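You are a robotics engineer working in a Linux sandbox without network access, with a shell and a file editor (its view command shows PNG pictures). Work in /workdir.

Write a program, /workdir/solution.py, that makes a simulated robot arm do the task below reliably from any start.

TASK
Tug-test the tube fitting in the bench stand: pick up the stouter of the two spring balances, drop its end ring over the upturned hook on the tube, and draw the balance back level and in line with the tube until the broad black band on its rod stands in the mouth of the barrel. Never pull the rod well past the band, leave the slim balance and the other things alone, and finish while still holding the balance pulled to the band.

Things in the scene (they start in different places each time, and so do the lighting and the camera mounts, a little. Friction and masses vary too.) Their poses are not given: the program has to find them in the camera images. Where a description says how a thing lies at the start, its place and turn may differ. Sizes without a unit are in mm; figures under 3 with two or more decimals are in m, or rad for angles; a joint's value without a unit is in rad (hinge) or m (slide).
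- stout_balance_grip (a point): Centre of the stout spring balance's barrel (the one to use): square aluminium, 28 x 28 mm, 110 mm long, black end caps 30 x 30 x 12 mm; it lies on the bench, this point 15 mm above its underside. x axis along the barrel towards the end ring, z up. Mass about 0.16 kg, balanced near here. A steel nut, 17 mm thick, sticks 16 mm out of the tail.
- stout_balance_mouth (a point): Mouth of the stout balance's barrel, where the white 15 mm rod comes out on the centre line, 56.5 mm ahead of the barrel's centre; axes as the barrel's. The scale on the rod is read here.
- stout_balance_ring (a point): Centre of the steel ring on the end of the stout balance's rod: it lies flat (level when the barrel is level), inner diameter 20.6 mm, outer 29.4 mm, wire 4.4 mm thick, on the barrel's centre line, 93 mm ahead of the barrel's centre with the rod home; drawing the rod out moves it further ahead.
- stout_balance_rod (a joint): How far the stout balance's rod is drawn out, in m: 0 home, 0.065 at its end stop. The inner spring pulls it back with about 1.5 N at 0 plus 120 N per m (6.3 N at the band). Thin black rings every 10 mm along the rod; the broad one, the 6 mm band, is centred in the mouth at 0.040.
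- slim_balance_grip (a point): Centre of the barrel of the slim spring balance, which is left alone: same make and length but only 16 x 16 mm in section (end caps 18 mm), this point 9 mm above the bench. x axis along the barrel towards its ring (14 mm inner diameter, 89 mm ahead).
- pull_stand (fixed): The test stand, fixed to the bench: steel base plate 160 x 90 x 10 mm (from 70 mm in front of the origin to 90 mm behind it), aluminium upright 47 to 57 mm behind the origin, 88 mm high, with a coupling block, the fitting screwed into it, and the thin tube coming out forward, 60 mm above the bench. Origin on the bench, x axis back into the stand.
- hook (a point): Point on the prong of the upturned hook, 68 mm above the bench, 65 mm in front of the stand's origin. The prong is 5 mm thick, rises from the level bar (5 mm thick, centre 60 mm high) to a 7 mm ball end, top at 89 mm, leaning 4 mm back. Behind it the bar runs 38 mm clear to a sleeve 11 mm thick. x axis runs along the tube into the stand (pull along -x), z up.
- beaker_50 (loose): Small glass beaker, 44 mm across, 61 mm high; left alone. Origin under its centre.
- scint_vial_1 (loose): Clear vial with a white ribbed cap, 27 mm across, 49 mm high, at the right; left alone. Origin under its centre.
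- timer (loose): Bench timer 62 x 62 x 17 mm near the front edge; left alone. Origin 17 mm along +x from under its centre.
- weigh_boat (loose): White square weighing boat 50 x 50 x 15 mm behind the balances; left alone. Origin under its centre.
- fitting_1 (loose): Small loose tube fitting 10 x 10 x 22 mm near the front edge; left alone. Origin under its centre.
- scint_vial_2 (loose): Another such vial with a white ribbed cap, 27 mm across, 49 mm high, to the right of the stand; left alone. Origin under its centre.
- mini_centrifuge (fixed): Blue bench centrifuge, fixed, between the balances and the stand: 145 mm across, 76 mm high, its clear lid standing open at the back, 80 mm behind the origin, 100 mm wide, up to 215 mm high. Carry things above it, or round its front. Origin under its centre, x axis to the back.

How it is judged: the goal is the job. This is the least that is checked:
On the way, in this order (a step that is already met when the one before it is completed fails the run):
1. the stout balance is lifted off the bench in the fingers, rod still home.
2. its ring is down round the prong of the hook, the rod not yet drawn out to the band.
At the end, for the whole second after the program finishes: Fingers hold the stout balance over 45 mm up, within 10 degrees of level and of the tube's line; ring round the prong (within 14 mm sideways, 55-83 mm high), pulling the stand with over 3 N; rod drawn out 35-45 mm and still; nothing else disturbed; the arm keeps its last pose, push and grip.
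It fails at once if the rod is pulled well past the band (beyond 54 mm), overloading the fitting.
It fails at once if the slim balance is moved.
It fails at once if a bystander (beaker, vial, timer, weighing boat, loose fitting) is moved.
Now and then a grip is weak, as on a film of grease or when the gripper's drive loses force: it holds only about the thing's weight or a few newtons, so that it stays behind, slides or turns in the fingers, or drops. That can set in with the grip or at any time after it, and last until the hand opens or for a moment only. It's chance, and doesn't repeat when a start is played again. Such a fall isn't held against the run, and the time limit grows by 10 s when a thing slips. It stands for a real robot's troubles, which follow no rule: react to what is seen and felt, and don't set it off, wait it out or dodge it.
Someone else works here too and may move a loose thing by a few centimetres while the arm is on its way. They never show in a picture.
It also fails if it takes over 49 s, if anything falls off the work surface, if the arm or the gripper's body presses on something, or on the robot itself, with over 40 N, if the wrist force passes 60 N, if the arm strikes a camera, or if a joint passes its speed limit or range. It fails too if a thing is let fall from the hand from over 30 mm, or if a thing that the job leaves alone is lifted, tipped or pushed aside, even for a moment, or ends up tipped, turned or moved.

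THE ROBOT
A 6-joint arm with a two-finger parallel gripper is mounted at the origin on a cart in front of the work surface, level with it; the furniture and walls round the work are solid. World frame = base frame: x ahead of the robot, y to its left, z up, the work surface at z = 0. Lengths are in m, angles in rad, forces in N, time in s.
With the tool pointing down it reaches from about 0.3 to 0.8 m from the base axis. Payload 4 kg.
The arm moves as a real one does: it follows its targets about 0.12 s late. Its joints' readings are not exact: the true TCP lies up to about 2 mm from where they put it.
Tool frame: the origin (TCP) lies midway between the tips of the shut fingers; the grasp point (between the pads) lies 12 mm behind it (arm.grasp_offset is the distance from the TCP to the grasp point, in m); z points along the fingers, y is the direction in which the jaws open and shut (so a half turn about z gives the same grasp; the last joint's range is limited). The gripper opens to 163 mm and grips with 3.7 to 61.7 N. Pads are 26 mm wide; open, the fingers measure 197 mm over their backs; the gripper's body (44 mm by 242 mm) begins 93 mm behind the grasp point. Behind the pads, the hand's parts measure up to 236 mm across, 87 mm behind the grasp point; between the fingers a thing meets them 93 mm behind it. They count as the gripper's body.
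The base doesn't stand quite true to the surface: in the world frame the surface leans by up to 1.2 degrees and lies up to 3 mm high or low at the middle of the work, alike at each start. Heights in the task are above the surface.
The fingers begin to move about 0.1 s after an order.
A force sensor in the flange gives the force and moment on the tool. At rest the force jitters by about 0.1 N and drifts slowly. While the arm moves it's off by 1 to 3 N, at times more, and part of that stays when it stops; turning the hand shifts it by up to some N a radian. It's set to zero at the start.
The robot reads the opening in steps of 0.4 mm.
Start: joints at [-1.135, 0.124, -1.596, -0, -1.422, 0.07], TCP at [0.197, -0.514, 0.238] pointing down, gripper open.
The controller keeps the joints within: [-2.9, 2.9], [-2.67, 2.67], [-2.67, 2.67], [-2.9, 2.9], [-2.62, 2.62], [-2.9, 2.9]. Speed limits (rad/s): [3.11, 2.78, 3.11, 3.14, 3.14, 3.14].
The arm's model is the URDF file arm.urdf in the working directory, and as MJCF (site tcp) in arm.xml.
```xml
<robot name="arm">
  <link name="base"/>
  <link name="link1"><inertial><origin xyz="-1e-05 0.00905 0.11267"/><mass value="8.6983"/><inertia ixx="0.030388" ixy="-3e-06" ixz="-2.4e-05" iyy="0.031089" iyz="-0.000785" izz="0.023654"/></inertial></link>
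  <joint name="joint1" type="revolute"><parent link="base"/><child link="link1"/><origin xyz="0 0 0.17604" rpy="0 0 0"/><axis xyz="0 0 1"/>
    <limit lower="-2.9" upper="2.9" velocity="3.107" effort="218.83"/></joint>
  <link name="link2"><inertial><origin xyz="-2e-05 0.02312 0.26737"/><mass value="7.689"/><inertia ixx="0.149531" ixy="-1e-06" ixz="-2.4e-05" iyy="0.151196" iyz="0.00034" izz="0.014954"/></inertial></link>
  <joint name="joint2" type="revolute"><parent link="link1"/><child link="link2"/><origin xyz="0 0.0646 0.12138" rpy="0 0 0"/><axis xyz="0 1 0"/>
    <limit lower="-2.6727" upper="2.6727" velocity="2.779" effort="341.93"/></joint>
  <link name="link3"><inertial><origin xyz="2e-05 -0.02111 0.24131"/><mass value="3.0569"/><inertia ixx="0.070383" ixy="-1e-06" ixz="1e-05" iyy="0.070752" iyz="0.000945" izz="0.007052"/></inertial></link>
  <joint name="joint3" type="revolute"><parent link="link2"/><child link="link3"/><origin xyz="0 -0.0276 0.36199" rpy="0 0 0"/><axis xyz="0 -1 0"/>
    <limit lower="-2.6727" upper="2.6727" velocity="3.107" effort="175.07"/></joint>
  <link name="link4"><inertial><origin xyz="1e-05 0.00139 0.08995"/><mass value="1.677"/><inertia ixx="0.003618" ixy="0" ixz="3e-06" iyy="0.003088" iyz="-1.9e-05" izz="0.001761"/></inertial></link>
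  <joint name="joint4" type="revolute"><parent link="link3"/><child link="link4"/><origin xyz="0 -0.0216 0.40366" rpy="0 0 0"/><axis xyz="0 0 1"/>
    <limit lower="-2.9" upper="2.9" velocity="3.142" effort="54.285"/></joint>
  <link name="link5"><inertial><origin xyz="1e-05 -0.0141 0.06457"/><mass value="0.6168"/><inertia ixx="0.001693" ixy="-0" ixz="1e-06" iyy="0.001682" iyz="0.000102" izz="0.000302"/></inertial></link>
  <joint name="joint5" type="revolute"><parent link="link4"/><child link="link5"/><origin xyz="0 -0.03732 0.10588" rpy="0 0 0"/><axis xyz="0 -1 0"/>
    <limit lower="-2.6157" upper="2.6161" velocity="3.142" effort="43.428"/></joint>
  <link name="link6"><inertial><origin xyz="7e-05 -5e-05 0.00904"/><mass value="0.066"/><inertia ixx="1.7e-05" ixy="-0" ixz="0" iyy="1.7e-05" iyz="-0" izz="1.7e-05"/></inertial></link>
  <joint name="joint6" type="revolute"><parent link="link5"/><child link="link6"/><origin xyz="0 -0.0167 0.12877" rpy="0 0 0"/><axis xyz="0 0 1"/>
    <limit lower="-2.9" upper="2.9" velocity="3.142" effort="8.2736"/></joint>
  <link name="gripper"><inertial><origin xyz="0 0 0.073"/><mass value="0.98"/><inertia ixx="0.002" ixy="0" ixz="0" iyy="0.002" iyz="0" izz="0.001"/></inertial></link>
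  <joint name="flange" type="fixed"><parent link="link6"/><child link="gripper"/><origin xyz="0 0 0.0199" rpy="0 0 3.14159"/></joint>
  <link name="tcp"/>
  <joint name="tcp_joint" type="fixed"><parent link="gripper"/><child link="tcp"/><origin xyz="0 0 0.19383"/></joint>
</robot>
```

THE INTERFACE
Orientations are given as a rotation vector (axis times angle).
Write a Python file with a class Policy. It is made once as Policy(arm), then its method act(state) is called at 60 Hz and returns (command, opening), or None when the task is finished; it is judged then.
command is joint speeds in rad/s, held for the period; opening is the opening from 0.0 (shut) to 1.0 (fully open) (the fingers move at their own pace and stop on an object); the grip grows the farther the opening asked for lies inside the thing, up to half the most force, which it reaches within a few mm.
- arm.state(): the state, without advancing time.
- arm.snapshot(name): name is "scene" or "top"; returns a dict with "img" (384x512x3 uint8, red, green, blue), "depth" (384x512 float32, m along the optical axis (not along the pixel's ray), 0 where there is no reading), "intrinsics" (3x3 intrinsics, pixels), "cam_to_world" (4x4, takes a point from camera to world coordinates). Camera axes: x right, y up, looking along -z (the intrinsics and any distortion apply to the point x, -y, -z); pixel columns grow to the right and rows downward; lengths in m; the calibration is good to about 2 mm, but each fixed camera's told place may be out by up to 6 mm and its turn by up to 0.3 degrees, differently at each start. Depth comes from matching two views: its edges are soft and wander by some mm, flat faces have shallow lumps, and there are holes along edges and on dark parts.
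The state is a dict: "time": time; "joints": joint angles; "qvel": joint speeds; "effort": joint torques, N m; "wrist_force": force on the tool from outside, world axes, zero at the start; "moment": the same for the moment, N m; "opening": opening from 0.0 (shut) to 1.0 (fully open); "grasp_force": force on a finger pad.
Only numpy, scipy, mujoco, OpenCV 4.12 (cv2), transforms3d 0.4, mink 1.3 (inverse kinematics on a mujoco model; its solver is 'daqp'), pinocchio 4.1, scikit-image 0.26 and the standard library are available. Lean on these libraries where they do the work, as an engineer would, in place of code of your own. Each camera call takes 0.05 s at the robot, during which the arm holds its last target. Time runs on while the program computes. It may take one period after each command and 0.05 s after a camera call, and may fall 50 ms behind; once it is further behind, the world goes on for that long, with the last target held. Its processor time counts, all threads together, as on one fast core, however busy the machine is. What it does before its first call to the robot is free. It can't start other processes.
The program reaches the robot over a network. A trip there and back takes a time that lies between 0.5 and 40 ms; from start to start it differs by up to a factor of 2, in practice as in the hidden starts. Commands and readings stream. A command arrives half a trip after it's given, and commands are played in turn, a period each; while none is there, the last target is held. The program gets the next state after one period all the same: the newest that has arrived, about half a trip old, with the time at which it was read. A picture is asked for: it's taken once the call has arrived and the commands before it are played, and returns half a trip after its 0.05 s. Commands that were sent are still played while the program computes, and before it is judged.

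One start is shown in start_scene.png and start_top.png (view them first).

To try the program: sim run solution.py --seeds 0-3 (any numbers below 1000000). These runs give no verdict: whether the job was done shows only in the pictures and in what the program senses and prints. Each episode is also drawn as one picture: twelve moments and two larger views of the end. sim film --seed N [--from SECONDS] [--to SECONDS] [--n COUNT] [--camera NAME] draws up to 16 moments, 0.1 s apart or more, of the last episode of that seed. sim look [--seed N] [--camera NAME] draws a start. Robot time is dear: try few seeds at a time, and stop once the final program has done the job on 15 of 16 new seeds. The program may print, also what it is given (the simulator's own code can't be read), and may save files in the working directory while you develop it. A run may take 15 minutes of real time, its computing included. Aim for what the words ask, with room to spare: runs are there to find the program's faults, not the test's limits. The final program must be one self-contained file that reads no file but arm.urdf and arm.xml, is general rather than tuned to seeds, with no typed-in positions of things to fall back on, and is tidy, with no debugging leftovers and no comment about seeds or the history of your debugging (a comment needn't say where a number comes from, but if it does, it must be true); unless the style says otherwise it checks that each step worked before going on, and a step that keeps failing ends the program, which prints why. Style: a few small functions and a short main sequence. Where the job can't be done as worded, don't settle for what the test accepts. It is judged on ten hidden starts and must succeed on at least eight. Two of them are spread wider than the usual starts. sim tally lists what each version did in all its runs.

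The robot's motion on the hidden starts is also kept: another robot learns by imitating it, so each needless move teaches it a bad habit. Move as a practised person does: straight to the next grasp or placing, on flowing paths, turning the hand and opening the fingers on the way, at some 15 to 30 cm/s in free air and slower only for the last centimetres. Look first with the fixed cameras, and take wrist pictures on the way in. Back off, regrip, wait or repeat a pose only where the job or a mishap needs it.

View /workdir/start_scene.png

View /workdir/start_top.png

```bash
cd /workdir; ls -la; cat arm.xml; sim --help; sim run --help; nproc
```

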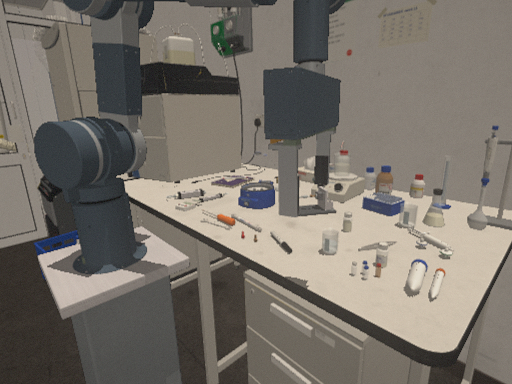

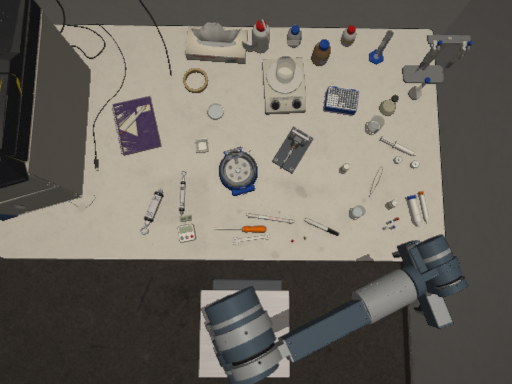

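```text
total 564
drwxr-xr-x  3 agent agent   4096 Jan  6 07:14 .
drwxr-xr-x 23 root  root    4096 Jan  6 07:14 ..
-rw-r--r--  1 agent agent   3061 Jan  1  1970 arm.urdf
-rw-r--r--  1 agent agent   2092 Jan  1  1970 arm.xml
drwxr-xr-x  2 agent agent   4096 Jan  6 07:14 pics
-rw-r--r--  1 agent agent 324814 Jan  1  1970 start_scene.png
-rw-r--r--  1 agent agent 227869 Jan  1  1970 start_top.png
<mujoco model="arm">
  <compiler angle="radian" eulerseq="XYZ"/>
  <worldbody>
    <body name="link1" pos="0 0 0.17604" euler="0 0 0">
      <joint name="joint1" axis="0 0 1" range="-2.9 2.9" armature="6.97"/>
      <inertial pos="-1e-05 0.00905 0.11267" mass="8.6983" fullinertia="0.030388 0.031089 0.023654 -3e-06 -2.4e-05 -0.000785"/>
      <body name="link2" pos="0 0.0646 0.12138" euler="0 0 0">
        <joint name="joint2" axis="0 1 0" range="-2.6727 2.6727" armature="19"/>
        <inertial pos="-2e-05 0.02312 0.26737" mass="7.689" fullinertia="0.149531 0.151196 0.014954 -1e-06 -2.4e-05 0.00034"/>
        <body name="link3" pos="0 -0.0276 0.36199" euler="0 0 0">
          <joint name="joint3" axis="0 -1 0" range="-2.6727 2.6727" armature="6.48"/>
          <inertial pos="2e-05 -0.02111 0.24131" mass="3.0569" fullinertia="0.070383 0.070752 0.007052 -1e-06 1e-05 0.000945"/>
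          <body name="link4" pos="0 -0.0216 0.40366" euler="0 0 0">
            <joint name="joint4" axis="0 0 1" range="-2.9 2.9" armature="0.36"/>
            <inertial pos="1e-05 0.00139 0.08995" mass="1.677" fullinertia="0.003618 0.003088 0.001761 0 3e-06 -1.9e-05"/>
            <body name="link5" pos="0 -0.03732 0.10588" euler="0 0 0">
              <joint name="joint5" axis="0 -1 0" range="-2.6157 2.6161" armature="0.337"/>
              <inertial pos="1e-05 -0.0141 0.06457" mass="0.6168" fullinertia="0.001693 0.001682 0.000302 -0 1e-06 0.000102"/>
              <body name="link6" pos="0 -0.0167 0.12877" euler="0 0 0">
                <joint name="joint6" axis="0 0 1" range="-2.9 2.9" armature="0.021"/>
                <inertial pos="7e-05 -5e-05 0.00904" mass="0.066" fullinertia="1.7e-05 1.7e-05 1.7e-05 -0 0 -0"/>
                <body name="gripper" pos="0 0 0.0199" euler="0 0 3.14159">
                  <inertial pos="0 0 0.073" mass="0.98" diaginertia="0.002 0.002 0.001"/>
                  <site name="tcp" pos="0 0 0.19383"/>
                </body>
              </body>
            </body>
          </body>
        </body>
      </body>
    </body>
  </worldbody>
</mujoco>usage: sim [-h] {run,look,film,tally} ...

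positional arguments:
  {run,look,film,tally}

options:
  -h, --help            show this help message and exit
usage: sim run [-h] [--seeds SEEDS] [--film] program

positional arguments:
  program

options:
  -h, --help     show this help message and exit
  --seeds SEEDS
  --film
4
```

```bash
cd /workdir; sim look --help; sim film --help; mkdir -p data; cat > grab.py <<'E'
import numpy as np, pickle, time, glob
class Policy:
    def __init__(s, arm):
        s.arm=arm
    def act(s, st):
        d={'state':st}
        for n in ('top','scene'):
            d[n]=[s.arm.snapshot(n) for _ in range(3)]
        k=len(glob.glob('/workdir/data/g*.pkl'))
        pickle.dump(d,open(f'/workdir/data/g{k}.pkl','wb'))
        print(k, st, [a for a in dir(s.arm) if not a.startswith('_')], s.arm.grasp_offset)
        for n in ('top','scene'): print(d[n][0].keys(), d[n][0]['intrinsics'], d[n][0]['cam_to_world'])
        return None
E
sim run grab.py --seeds 0-1; ls data pics
```

```text
usage: sim look [-h] [--seed SEED] [--camera CAMERA]

options:
  -h, --help       show this help message and exit
  --seed SEED
  --camera CAMERA
usage: sim film [-h] [--seed SEED] [--from START] [--to STOP] [--n N]
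                [--camera CAMERA]

options:
  -h, --help       show this help message and exit
  --seed SEED
  --from START
  --to STOP
  --n N
  --camera CAMERA
seed 0: ran (1.61 s)
  peaks (forces smoothed over 0.04 s; joint_speed as a share of its limit): {'wrist_N': 0.02, 'joint_speed': 0.0}
  printed:
    1 {'time': 0.0, 'joints': array([-1.13469534e+00,  1.24351312e-01, -1.59601195e+00,  5.05075763e-05,
           -1.42179800e+00,  7.02956417e-02]), 'qvel': array([ 0.00058265, -0.00039237, -0.00099156, -0.00043562, -0.0010746 ,
           -0.00020618]), 'effort': array([-3.19392623e-01, -2.89010817e+01,  3.02155706e+01, -9.38211621e-01,
           -3.27256924e-02,  2.51441633e-02]), 'wrist_force': array([0., 0., 0.]), 'moment': array([-3.17251912e-05, -4.46383576e-04,  2.70022067e-04]), 'grasp_force': 0.0, 'opening': 1.0000489835904973} ['Unreachable', 'grasp_offset', 'snapshot', 'state'] 0.0115
    dict_keys(['img', 'depth', 'intrinsics', 'cam_to_world']) [[482.53160046   0.         258.24666184]
     [  0.         482.53160046 183.71624875]
     [  0.           0.           1.        ]] [[ 2.58036310e-03  9.83195066e-01 -1.82539871e-01  2.15069819e-01]
     [-9.99995637e-01  2.79943878e-03  9.42492995e-04 -2.26869789e-02]
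     [ 1.43766366e-03  1.82536643e-01  9.83198000e-01  1.77334631e+00]
     [ 0.00000000e+00  0.00000000e+00  0.00000000e+00  1.00000000e+00]]
    dict_keys(['img', 'depth', 'intrinsics', 'cam_to_world']) [[291.09026005   0.         254.73464748]
     [  0.         291.09026005 189.96102632]
     [  0.           0.           1.        ]] [[ 0.74233694  0.18890534 -0.64284574 -0.19293318]
     [-0.66972696  0.18050026 -0.72033705 -0.83955548]
     [-0.02004169  0.96526392  0.26050701  0.35720097]
     [ 0.          0.          0.          1.        ]]
seed 1: ran (1.61 s)
  peaks (forces smoothed over 0.04 s; joint_speed as a share of its limit): {'wrist_N': 0.02, 'joint_speed': 0.0}
  printed:
    0 {'time': 0.0, 'joints': array([-1.13469335e+00,  1.24353128e-01, -1.59601472e+00,  4.85347183e-05,
           -1.42179744e+00,  7.03008842e-02]), 'qvel': array([-3.12925345e-04,  2.38955202e-04, -8.00550130e-04,  4.94812761e-05,
            1.41751808e-03,  9.23830844e-04]), 'effort': array([ -0.30579065, -28.98333272,  30.24661504,  -0.92889659,
             0.03658694,   0.05846528]), 'wrist_force': array([0., 0., 0.]), 'moment': array([0.00517384, 0.00344903, 0.00194956]), 'grasp_force': 0.0, 'opening': 1.0000489835904973} ['Unreachable', 'grasp_offset', 'snapshot', 'state'] 0.0115
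    dict_keys(['img', 'depth', 'intrinsics', 'cam_to_world']) [[482.53160046   0.         258.24666184]
     [  0.         482.53160046 183.71624875]
     [  0.           0.           1.        ]] [[-1.91281043e-02  9.86262520e-01 -1.64074242e-01  2.14915758e-01]
     [-9.99816873e-01 -1.87736869e-02  3.71062344e-03 -3.33754267e-02]
     [ 5.79370390e-04  1.64115173e-01  9.86441014e-01  1.76885451e+00]
     [ 0.00000000e+00  0.00000000e+00  0.00000000e+00  1.00000000e+00]]
    dict_keys(['img', 'depth', 'intrinsics', 'cam_to_world']) [[291.09026005   0.         254.73464748]
     [  0.         291.09026005 189.96102632]
     [  0.           0.           1.        ]] [[ 0.74243356  0.17099366 -0.64772956 -0.17680556]
     [-0.66987295  0.20091324 -0.71477556 -0.82117198]
     [ 0.00791535  0.96456987  0.26370876  0.36012975]
     [ 0.          0.          0.          1.        ]]
2 run
data:
g0.pkl
g1.pkl

pics:
```

```bash
cd /workdir; cat > v.py <<'E'
import pickle,cv2,numpy as np,sys
d=pickle.load(open('data/g1.pkl','rb'))
def cloud(s):
    K=s['intrinsics'];T=s['cam_to_world'];D=s['depth']
    v,u=np.mgrid[:384,:512]
    P=np.stack([(u-K[0,2])/K[0,0]*D,-(v-K[1,2])/K[1,1]*D,-D],-1)
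    return P@T[:3,:3].T+T[:3,3]
for n,(x0,x1,y0,y1),f in (('top',(120,340,110,260),6),('scene',(160,380,150,260),6)):
    s=d[n][0]
    im=cv2.resize(s['img'][y0:y1,x0:x1,::-1],None,fx=f,fy=f,interpolation=cv2.INTER_CUBIC)
    z=cloud(s)[...,2]
    zz=cv2.applyColorMap(np.clip((z+.02)/.12*255,0,255).astype('u1'),cv2.COLORMAP_TURBO); zz[s['depth']==0]=0
    zz=cv2.resize(zz[y0:y1,x0:x1],None,fx=f,fy=f,interpolation=cv2.INTER_NEAREST)
    cv2.imwrite(f'pics/{n}.png',np.vstack([im,zz]))
    print(n,np.std(d[n][0]['img'].astype(float)-d[n][1]['img']),np.median(np.abs(d[n][0]['depth']-d[n][1]['depth'])[y0:y1,x0:x1]))
E
python3 v.py
```

View /workdir/pics/top.png

View /workdir/pics/scene.png

```text
top 0.7101106365341615 0.005106926
scene 2.8665252099820764 0.0035939813
```

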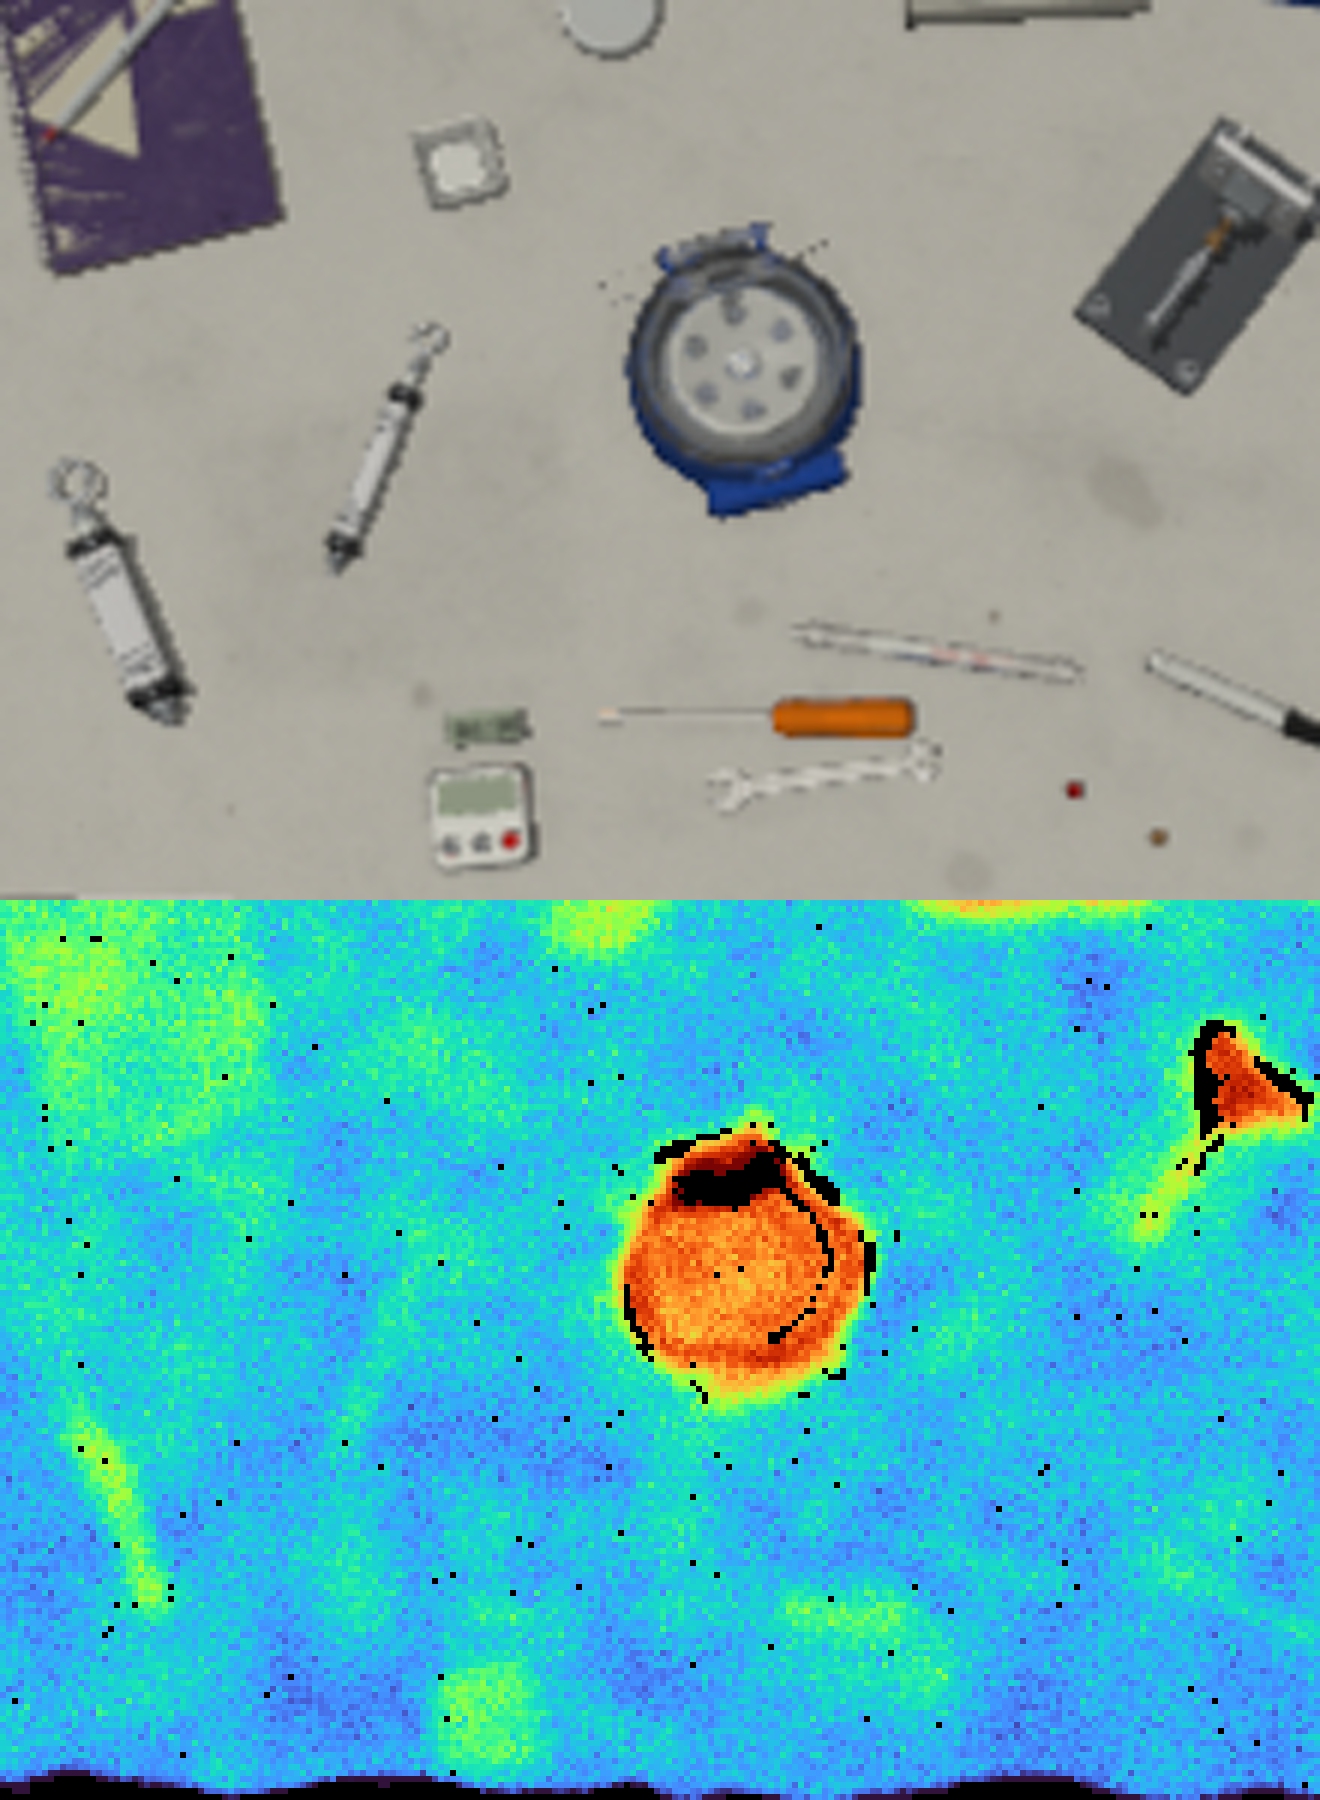

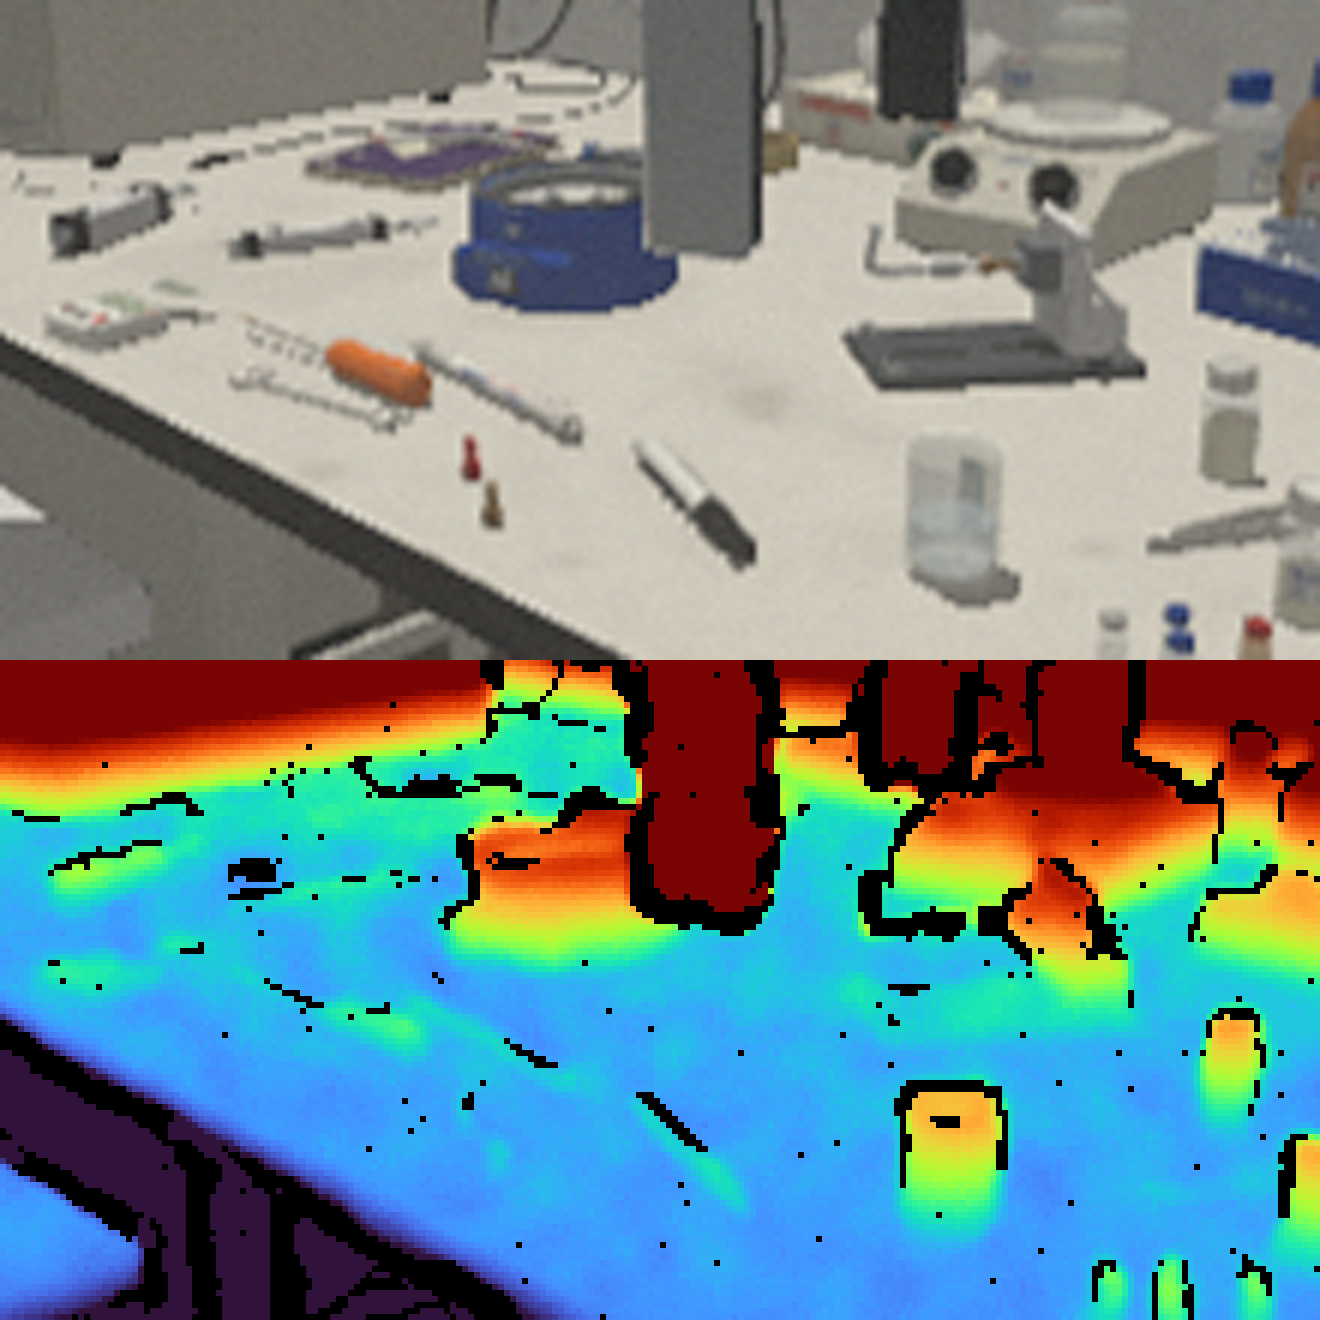

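```bash
cd /workdir; sed -i '/print(k/d;/for n in (.top.,.scene.): print/d' grab.py; sed -i 's#k=len(glob.*#k=time.time_ns()#' grab.py; sim run grab.py --seeds 2-15 | grep -c ran; ls data; sim look --seed 3; sim look --seed 3 --camera foo; sim tally; ls pics
cat > v2.py <<'E'
import pickle,cv2,numpy as np,glob
fs=sorted(glob.glob('data/g*.pkl'))
ims=[cv2.resize(pickle.load(open(f,'rb'))['top'][0]['img'][90:280,90:390,::-1],None,fx=1.6,fy=1.6,interpolation=cv2.INTER_CUBIC) for f in fs]
cv2.imwrite('pics/all.png',np.vstack([np.hstack(ims[i:i+4]) for i in range(0,16,4)]))
ims=[cv2.resize(pickle.load(open(f,'rb'))['scene'][0]['img'][140:270,140:380,::-1],None,fx=2,fy=2,interpolation=cv2.INTER_CUBIC) for f in fs]
cv2.imwrite('pics/alls.png',np.vstack([np.hstack(ims[i:i+4]) for i in range(0,16,4)]))
E
python3 v2.py
```

View /workdir/pics/all.png

View /workdir/pics/alls.png

```text
14
g0.pkl
g1.pkl
g1799219738643385699.pkl
g1799219738836263447.pkl
g1799219740490300500.pkl
g1799219740723439297.pkl
g1799219748003136524.pkl
g1799219748835755539.pkl
g1799219749448849328.pkl
g1799219749629472407.pkl
g1799219755208430217.pkl
g1799219756467326828.pkl
g1799219757079279395.pkl
g1799219757965034559.pkl
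g1799219761305420618.pkl
g1799219765852993281.pkl
picture: /workdir/pics/look_1.png
version 1, grab.py: 2 runs, on seeds 0-1; peak wrist force 0 N, highest fall 0 mm, largest shift of a thing to be left alone 0 mm
version 2, grab.py: 14 runs, on seeds 2-15; peak wrist force 0 N, highest fall 0 mm, largest shift of a thing to be left alone 0 mm
The program as it stands hasn't run.
look_1.png
scene.png
top.png
refused: cameras: scene, top
```

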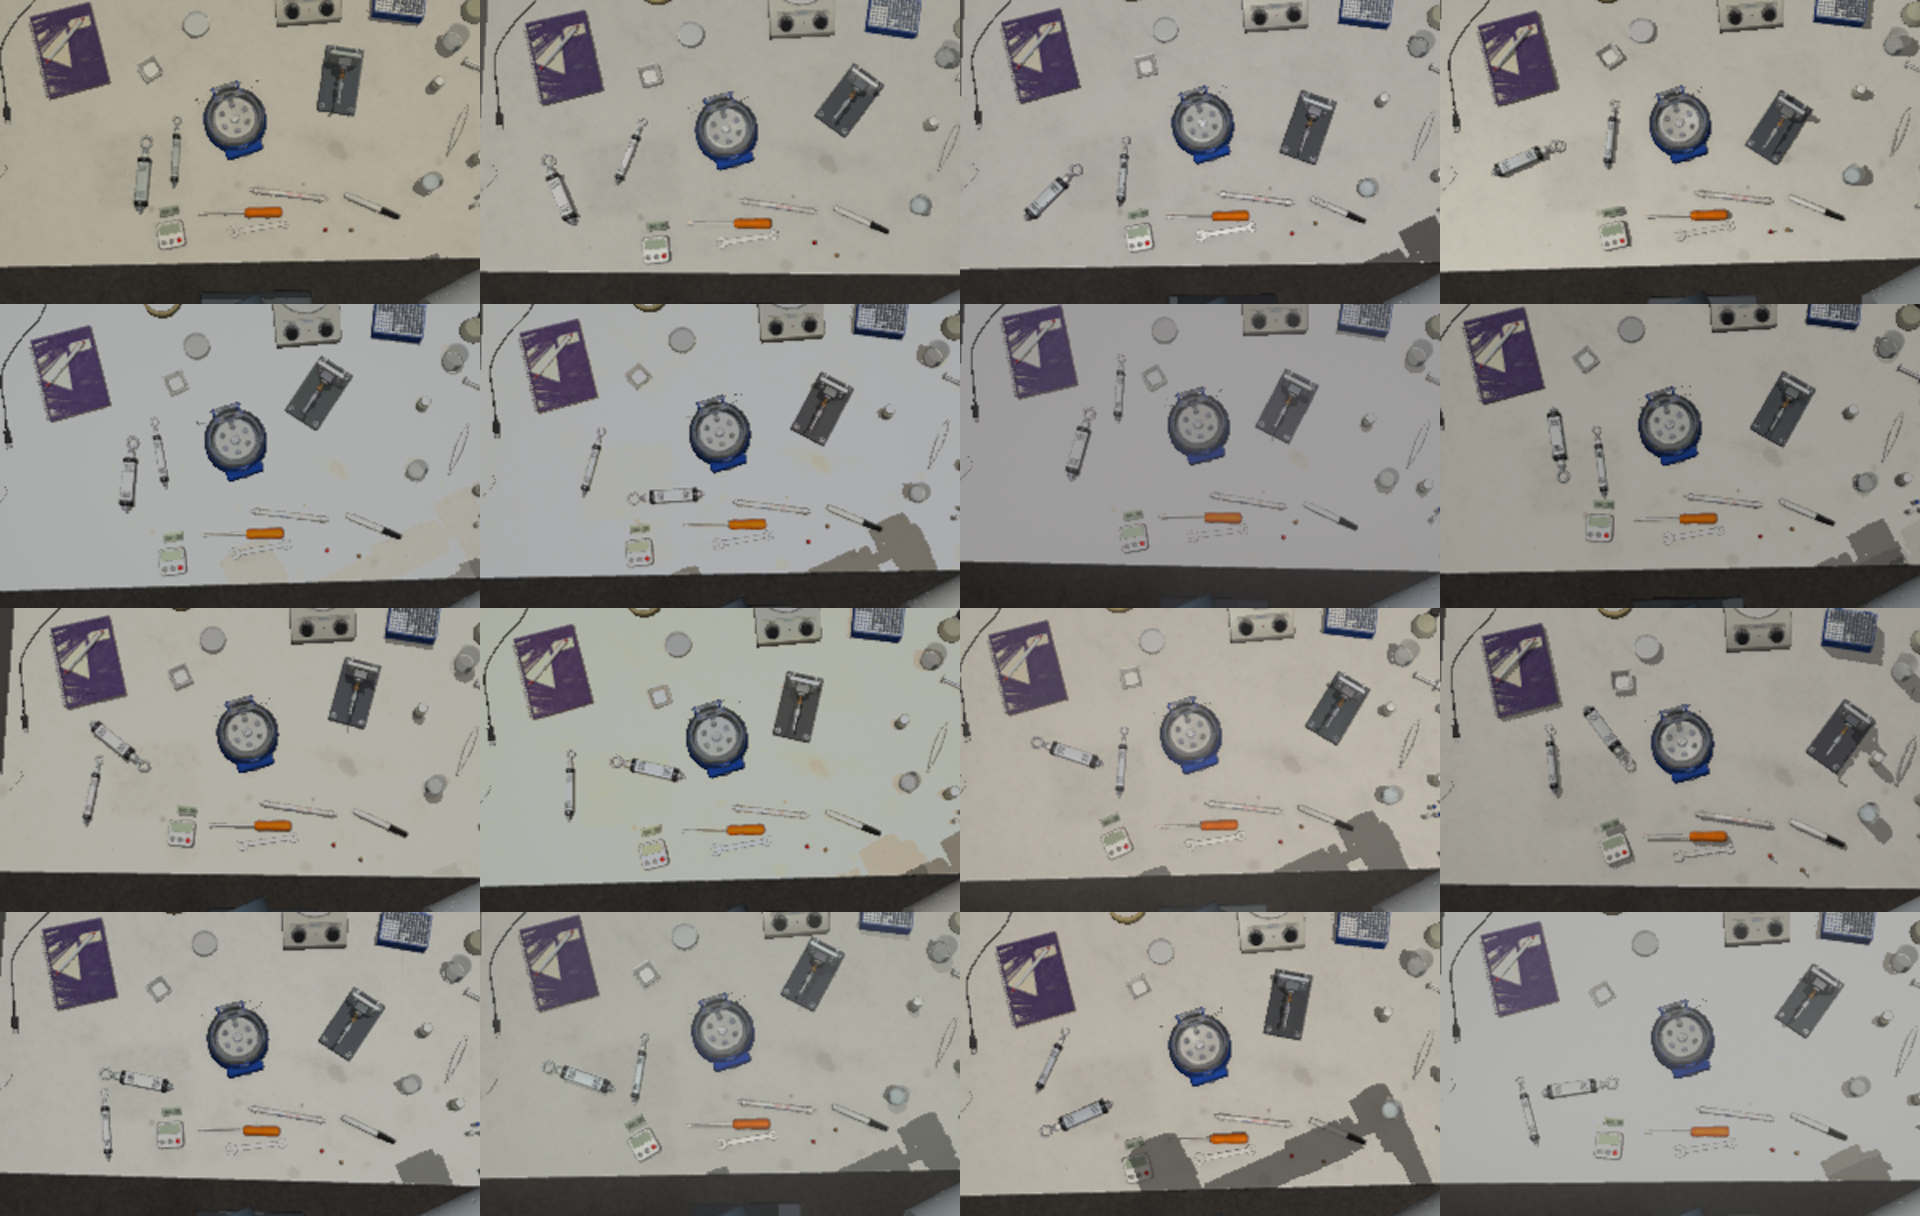

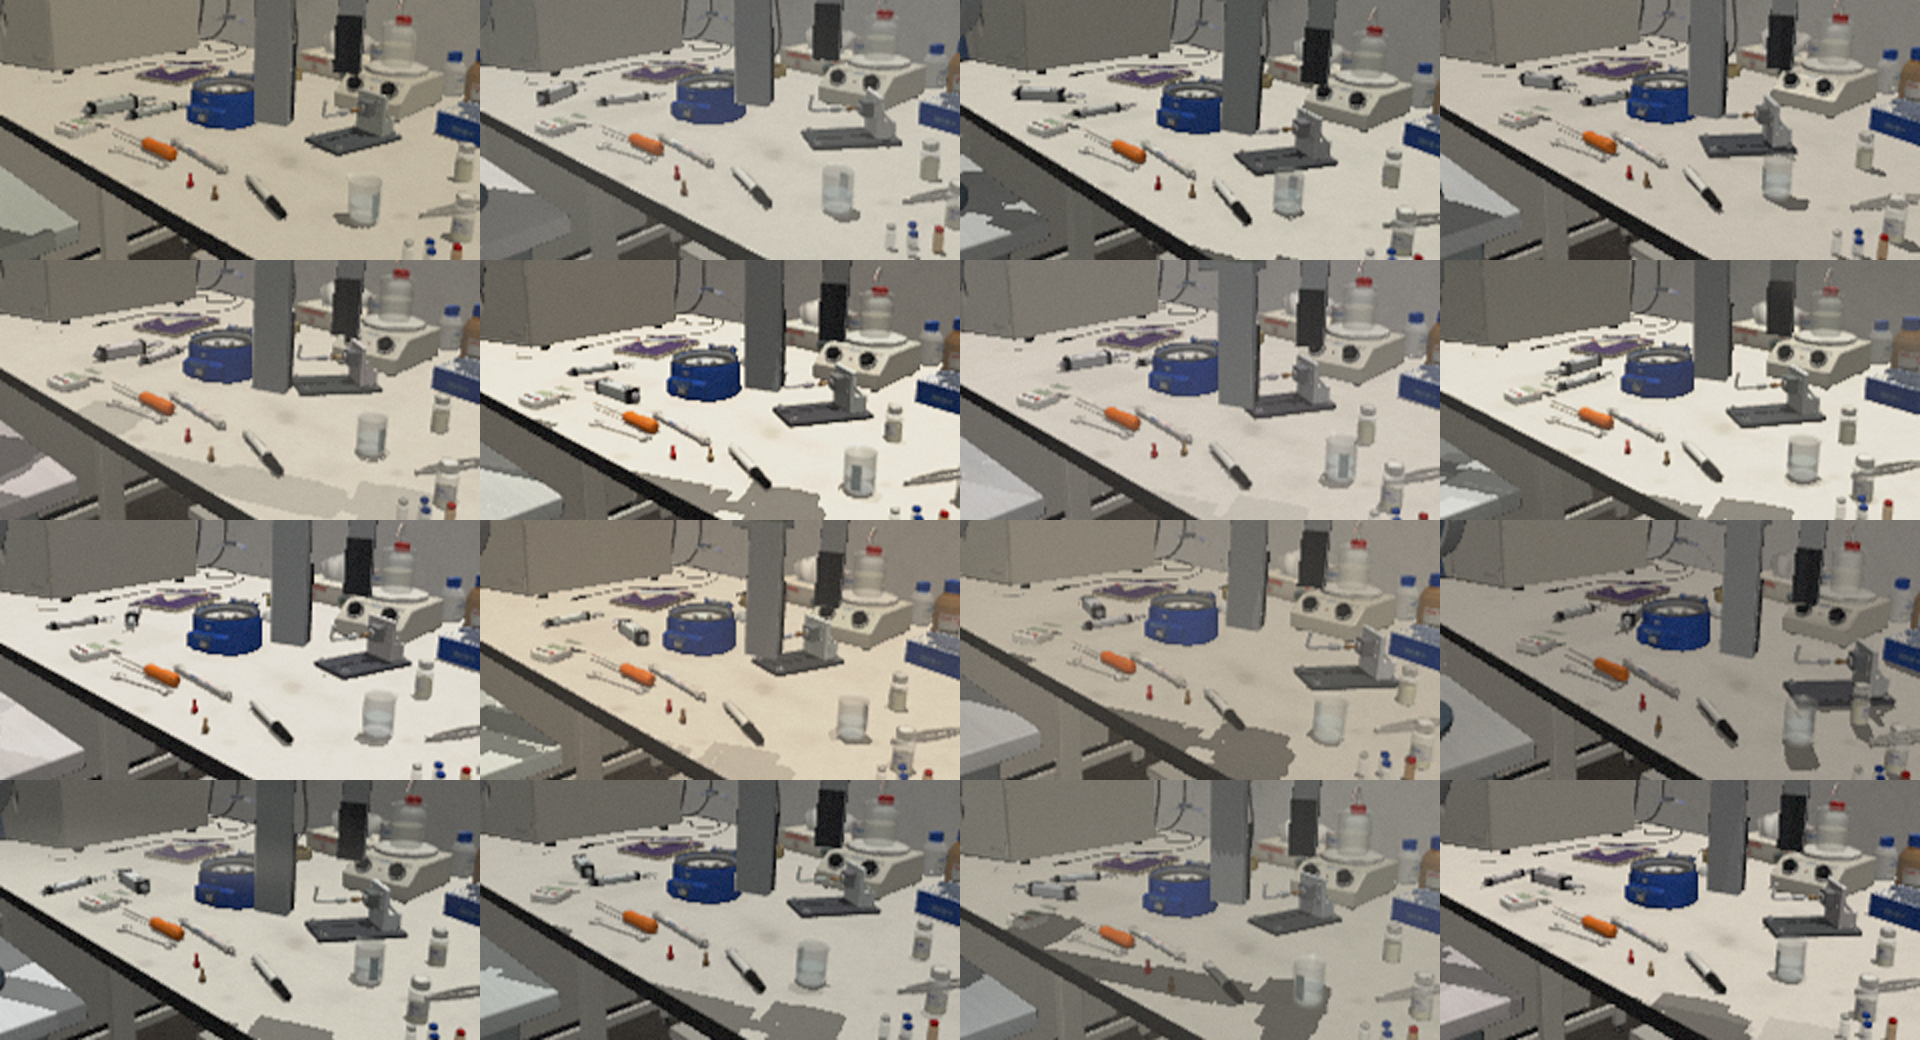

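```bash
cd /workdir; cat > v3.py <<'E'
import pickle,cv2,numpy as np,glob
np.set_printoptions(precision=2,suppress=True,linewidth=150)
fs=sorted(glob.glob('data/g*.pkl'))
def cloud(s):
    K=s['intrinsics'];T=s['cam_to_world'];D=s['depth']
    v,u=np.mgrid[:384,:512]
    P=np.stack([(u-K[0,2])/K[0,0]*D,-(v-K[1,2])/K[1,1]*D,-D],-1)
    return P@T[:3,:3].T+T[:3,3]
R=[];res=[];rect=[]
for f in fs:
    d=pickle.load(open(f,'rb')); row=[]
    for n in ('top','scene'):
      for s in d[n][:2]:
        P=cloud(s).reshape(-1,3)
        P=P[(P[:,0]>.25)&(P[:,0]<.85)&(abs(P[:,1])<.55)&(abs(P[:,2])<.03)]
        A=np.c_[P[:,0]-.5,P[:,1],np.ones(len(P))];m=np.ones(len(P),bool)
        for t in (.012,.008,.006,.006,.006):
            c=np.linalg.lstsq(A[m],P[m,2],rcond=None)[0]; m=abs(A@c-P[:,2])<t
        row+=[np.degrees(c[0]),np.degrees(c[1]),c[2]*1000]
    s=d['top'][0];P=cloud(s);res.append(P[...,2])
    # centrifuge rotor
    K=s['intrinsics'];T=s['cam_to_world']
    X,Y=np.meshgrid(np.arange(1.1,-.3,-.002),np.arange(.8,-.8,-.002),indexing='ij')
    Q=(np.stack([X,Y,0*X],-1)-T[:3,3])@T[:3,:3]
    rect.append(cv2.remap(s['img'],(K[0,2]-K[0,0]*Q[...,0]/Q[...,2]).astype('f4'),(K[1,2]+K[1,1]*Q[...,1]/Q[...,2]).astype('f4'),cv2.INTER_LINEAR))
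    R.append(row)
R=np.array(R);print(R,R.mean(0),R.std(0),sep='\n')
g=[cv2.cvtColor(r,cv2.COLOR_RGB2GRAY).astype('f4') for r in rect]
for name,(a,b,c,e) in dict(note=(160,290,130,260),hot=(90,220,410,520),cent=(235,335,330,420),screw=(360,420,330,480),cart=(500,660,300,500)).items():
    o=[]
    for x in g:
        m=cv2.matchTemplate(x[a-15:b+15,c-15:e+15],g[1][a:b,c:e],cv2.TM_CCOEFF_NORMED);m=cv2.resize(m,None,fx=4,fy=4,interpolation=cv2.INTER_CUBIC)
        o.append(np.array(np.unravel_index(m.argmax(),m.shape))/2)
    o=np.array(o);print(name);print((o-o.mean(0)).T)
cv2.imwrite('pics/mean.png',cv2.resize(np.mean(rect,0)[...,::-1].astype('u1'),None,fx=1.5,fy=1.5))
E
python3 v3.py
```

View /workdir/pics/mean.png

View /workdir/pics/look_1.png

```text
[[ 0.82  0.35  1.6   1.01  0.35  1.71  1.28  0.34  5.87  1.32  0.35  6.13]
 [ 0.86  0.05 11.58  0.89  0.04 11.63  0.98  0.39  9.31  0.83  0.35  9.03]
 [ 0.78 -0.15  3.21  0.76 -0.11  3.64  1.31 -0.04  3.31  1.38 -0.02  3.47]
 [ 1.22  0.25  3.55  1.2   0.38  3.42  1.2   0.43  5.8   1.22  0.55  6.5 ]
 [ 0.87  0.06 -5.56  0.97  0.13 -5.35  1.04  0.06  6.23  0.98  0.12  6.34]
 [ 1.08  0.13 -4.45  1.    0.07 -3.9   1.17  0.05  7.11  1.08  0.05  7.06]
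 [ 1.06 -0.08  9.93  1.03 -0.15  9.64  1.32  0.16 10.49  1.36  0.2  10.77]
 [ 1.46  0.17 -2.39  1.48  0.17 -2.23  1.17  0.18  4.65  1.18  0.15  4.36]
 [ 0.98  0.02  5.76  1.03  0.03  5.66  1.26  0.44 11.58  1.37  0.36 11.19]
 [ 0.81  0.12  0.01  0.79  0.08  0.09  1.34  0.    5.93  1.4   0.05  6.36]
 [ 0.96  0.41  8.52  1.04  0.4   8.41  1.27  0.31 11.    1.31  0.27 10.99]
 [ 0.97  0.13 -9.01  0.93  0.14 -9.4   1.08  0.11  2.73  1.17  0.05  2.61]
 [ 1.18  0.15 -2.29  1.11  0.34 -2.01  1.24 -0.03  3.14  1.26 -0.02  3.22]
 [ 1.21  0.05  5.26  1.27  0.07  4.84  1.22  0.14  7.23  1.25  0.19  7.48]
 [ 1.07  0.03 10.21  1.09  0.08  9.75  1.23  0.34  9.1   1.31  0.36  9.53]
 [ 0.73  0.11  1.08  0.82  0.08  1.13  1.2   0.37  5.96  1.25  0.36  6.01]]
[1.   0.11 2.31 1.02 0.13 2.32 1.21 0.2  6.84 1.23 0.21 6.94]
[0.19 0.14 5.88 0.18 0.16 5.78 0.1  0.16 2.7  0.15 0.16 2.67]
note
[[ 5.59 -4.91  2.09 -7.41  6.09  0.59  0.09 -3.41 -7.91  0.59 -0.91 12.59 -3.41 -6.41  4.09  2.59]
 [-7.16  2.34  7.84 -0.66  2.34  3.34  3.34 -1.66 -0.16  3.34 -3.16  4.84 -2.66 -1.16 -6.66 -4.16]]
hot
[[ 5.88 -2.62  1.38 -6.12  9.38  2.38 -3.12 -5.12 -8.12  0.38  1.38  9.88 -0.62 -7.12  0.38  1.88]
 [-7.97  3.53  7.03  0.03  1.53  2.53  3.03  0.53  0.53  3.53 -2.47  3.03 -1.47 -0.97 -8.97 -3.47]]
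cent
[[ 5.56 -3.44  1.56 -5.94  7.56  1.56 -1.94 -3.94 -7.94  1.06  0.06  9.56 -1.94 -5.94  2.06  2.06]
 [-7.12  1.88  7.38 -0.62  0.88  2.88  3.38  0.38 -0.62  3.88 -2.62  2.88 -3.12 -0.62 -5.62 -3.12]]
screw
[[ 5.34 -3.16  1.34 -4.66  6.84  0.84 -0.66 -3.66 -6.66  1.84  0.34 10.84 -1.16 -5.16 -4.16  1.84]
 [-7.94  2.06  9.06  2.06 -0.44  1.06  5.56  1.06 -0.44  3.06 -3.44  5.06 -3.44 -0.44 -8.44 -4.44]]
cart
[[ 8.94 -0.06  2.94 -7.06  8.94 -3.06 -1.56  3.44 -9.06 -3.06 -1.06  4.44 -3.56 -2.06 -0.56  2.44]
 [-7.09  1.91  8.91 -2.59 -0.59  0.91  4.91  5.41 -1.09  4.91 -3.09  2.91 -5.09 -2.09 -4.09 -4.09]]
```

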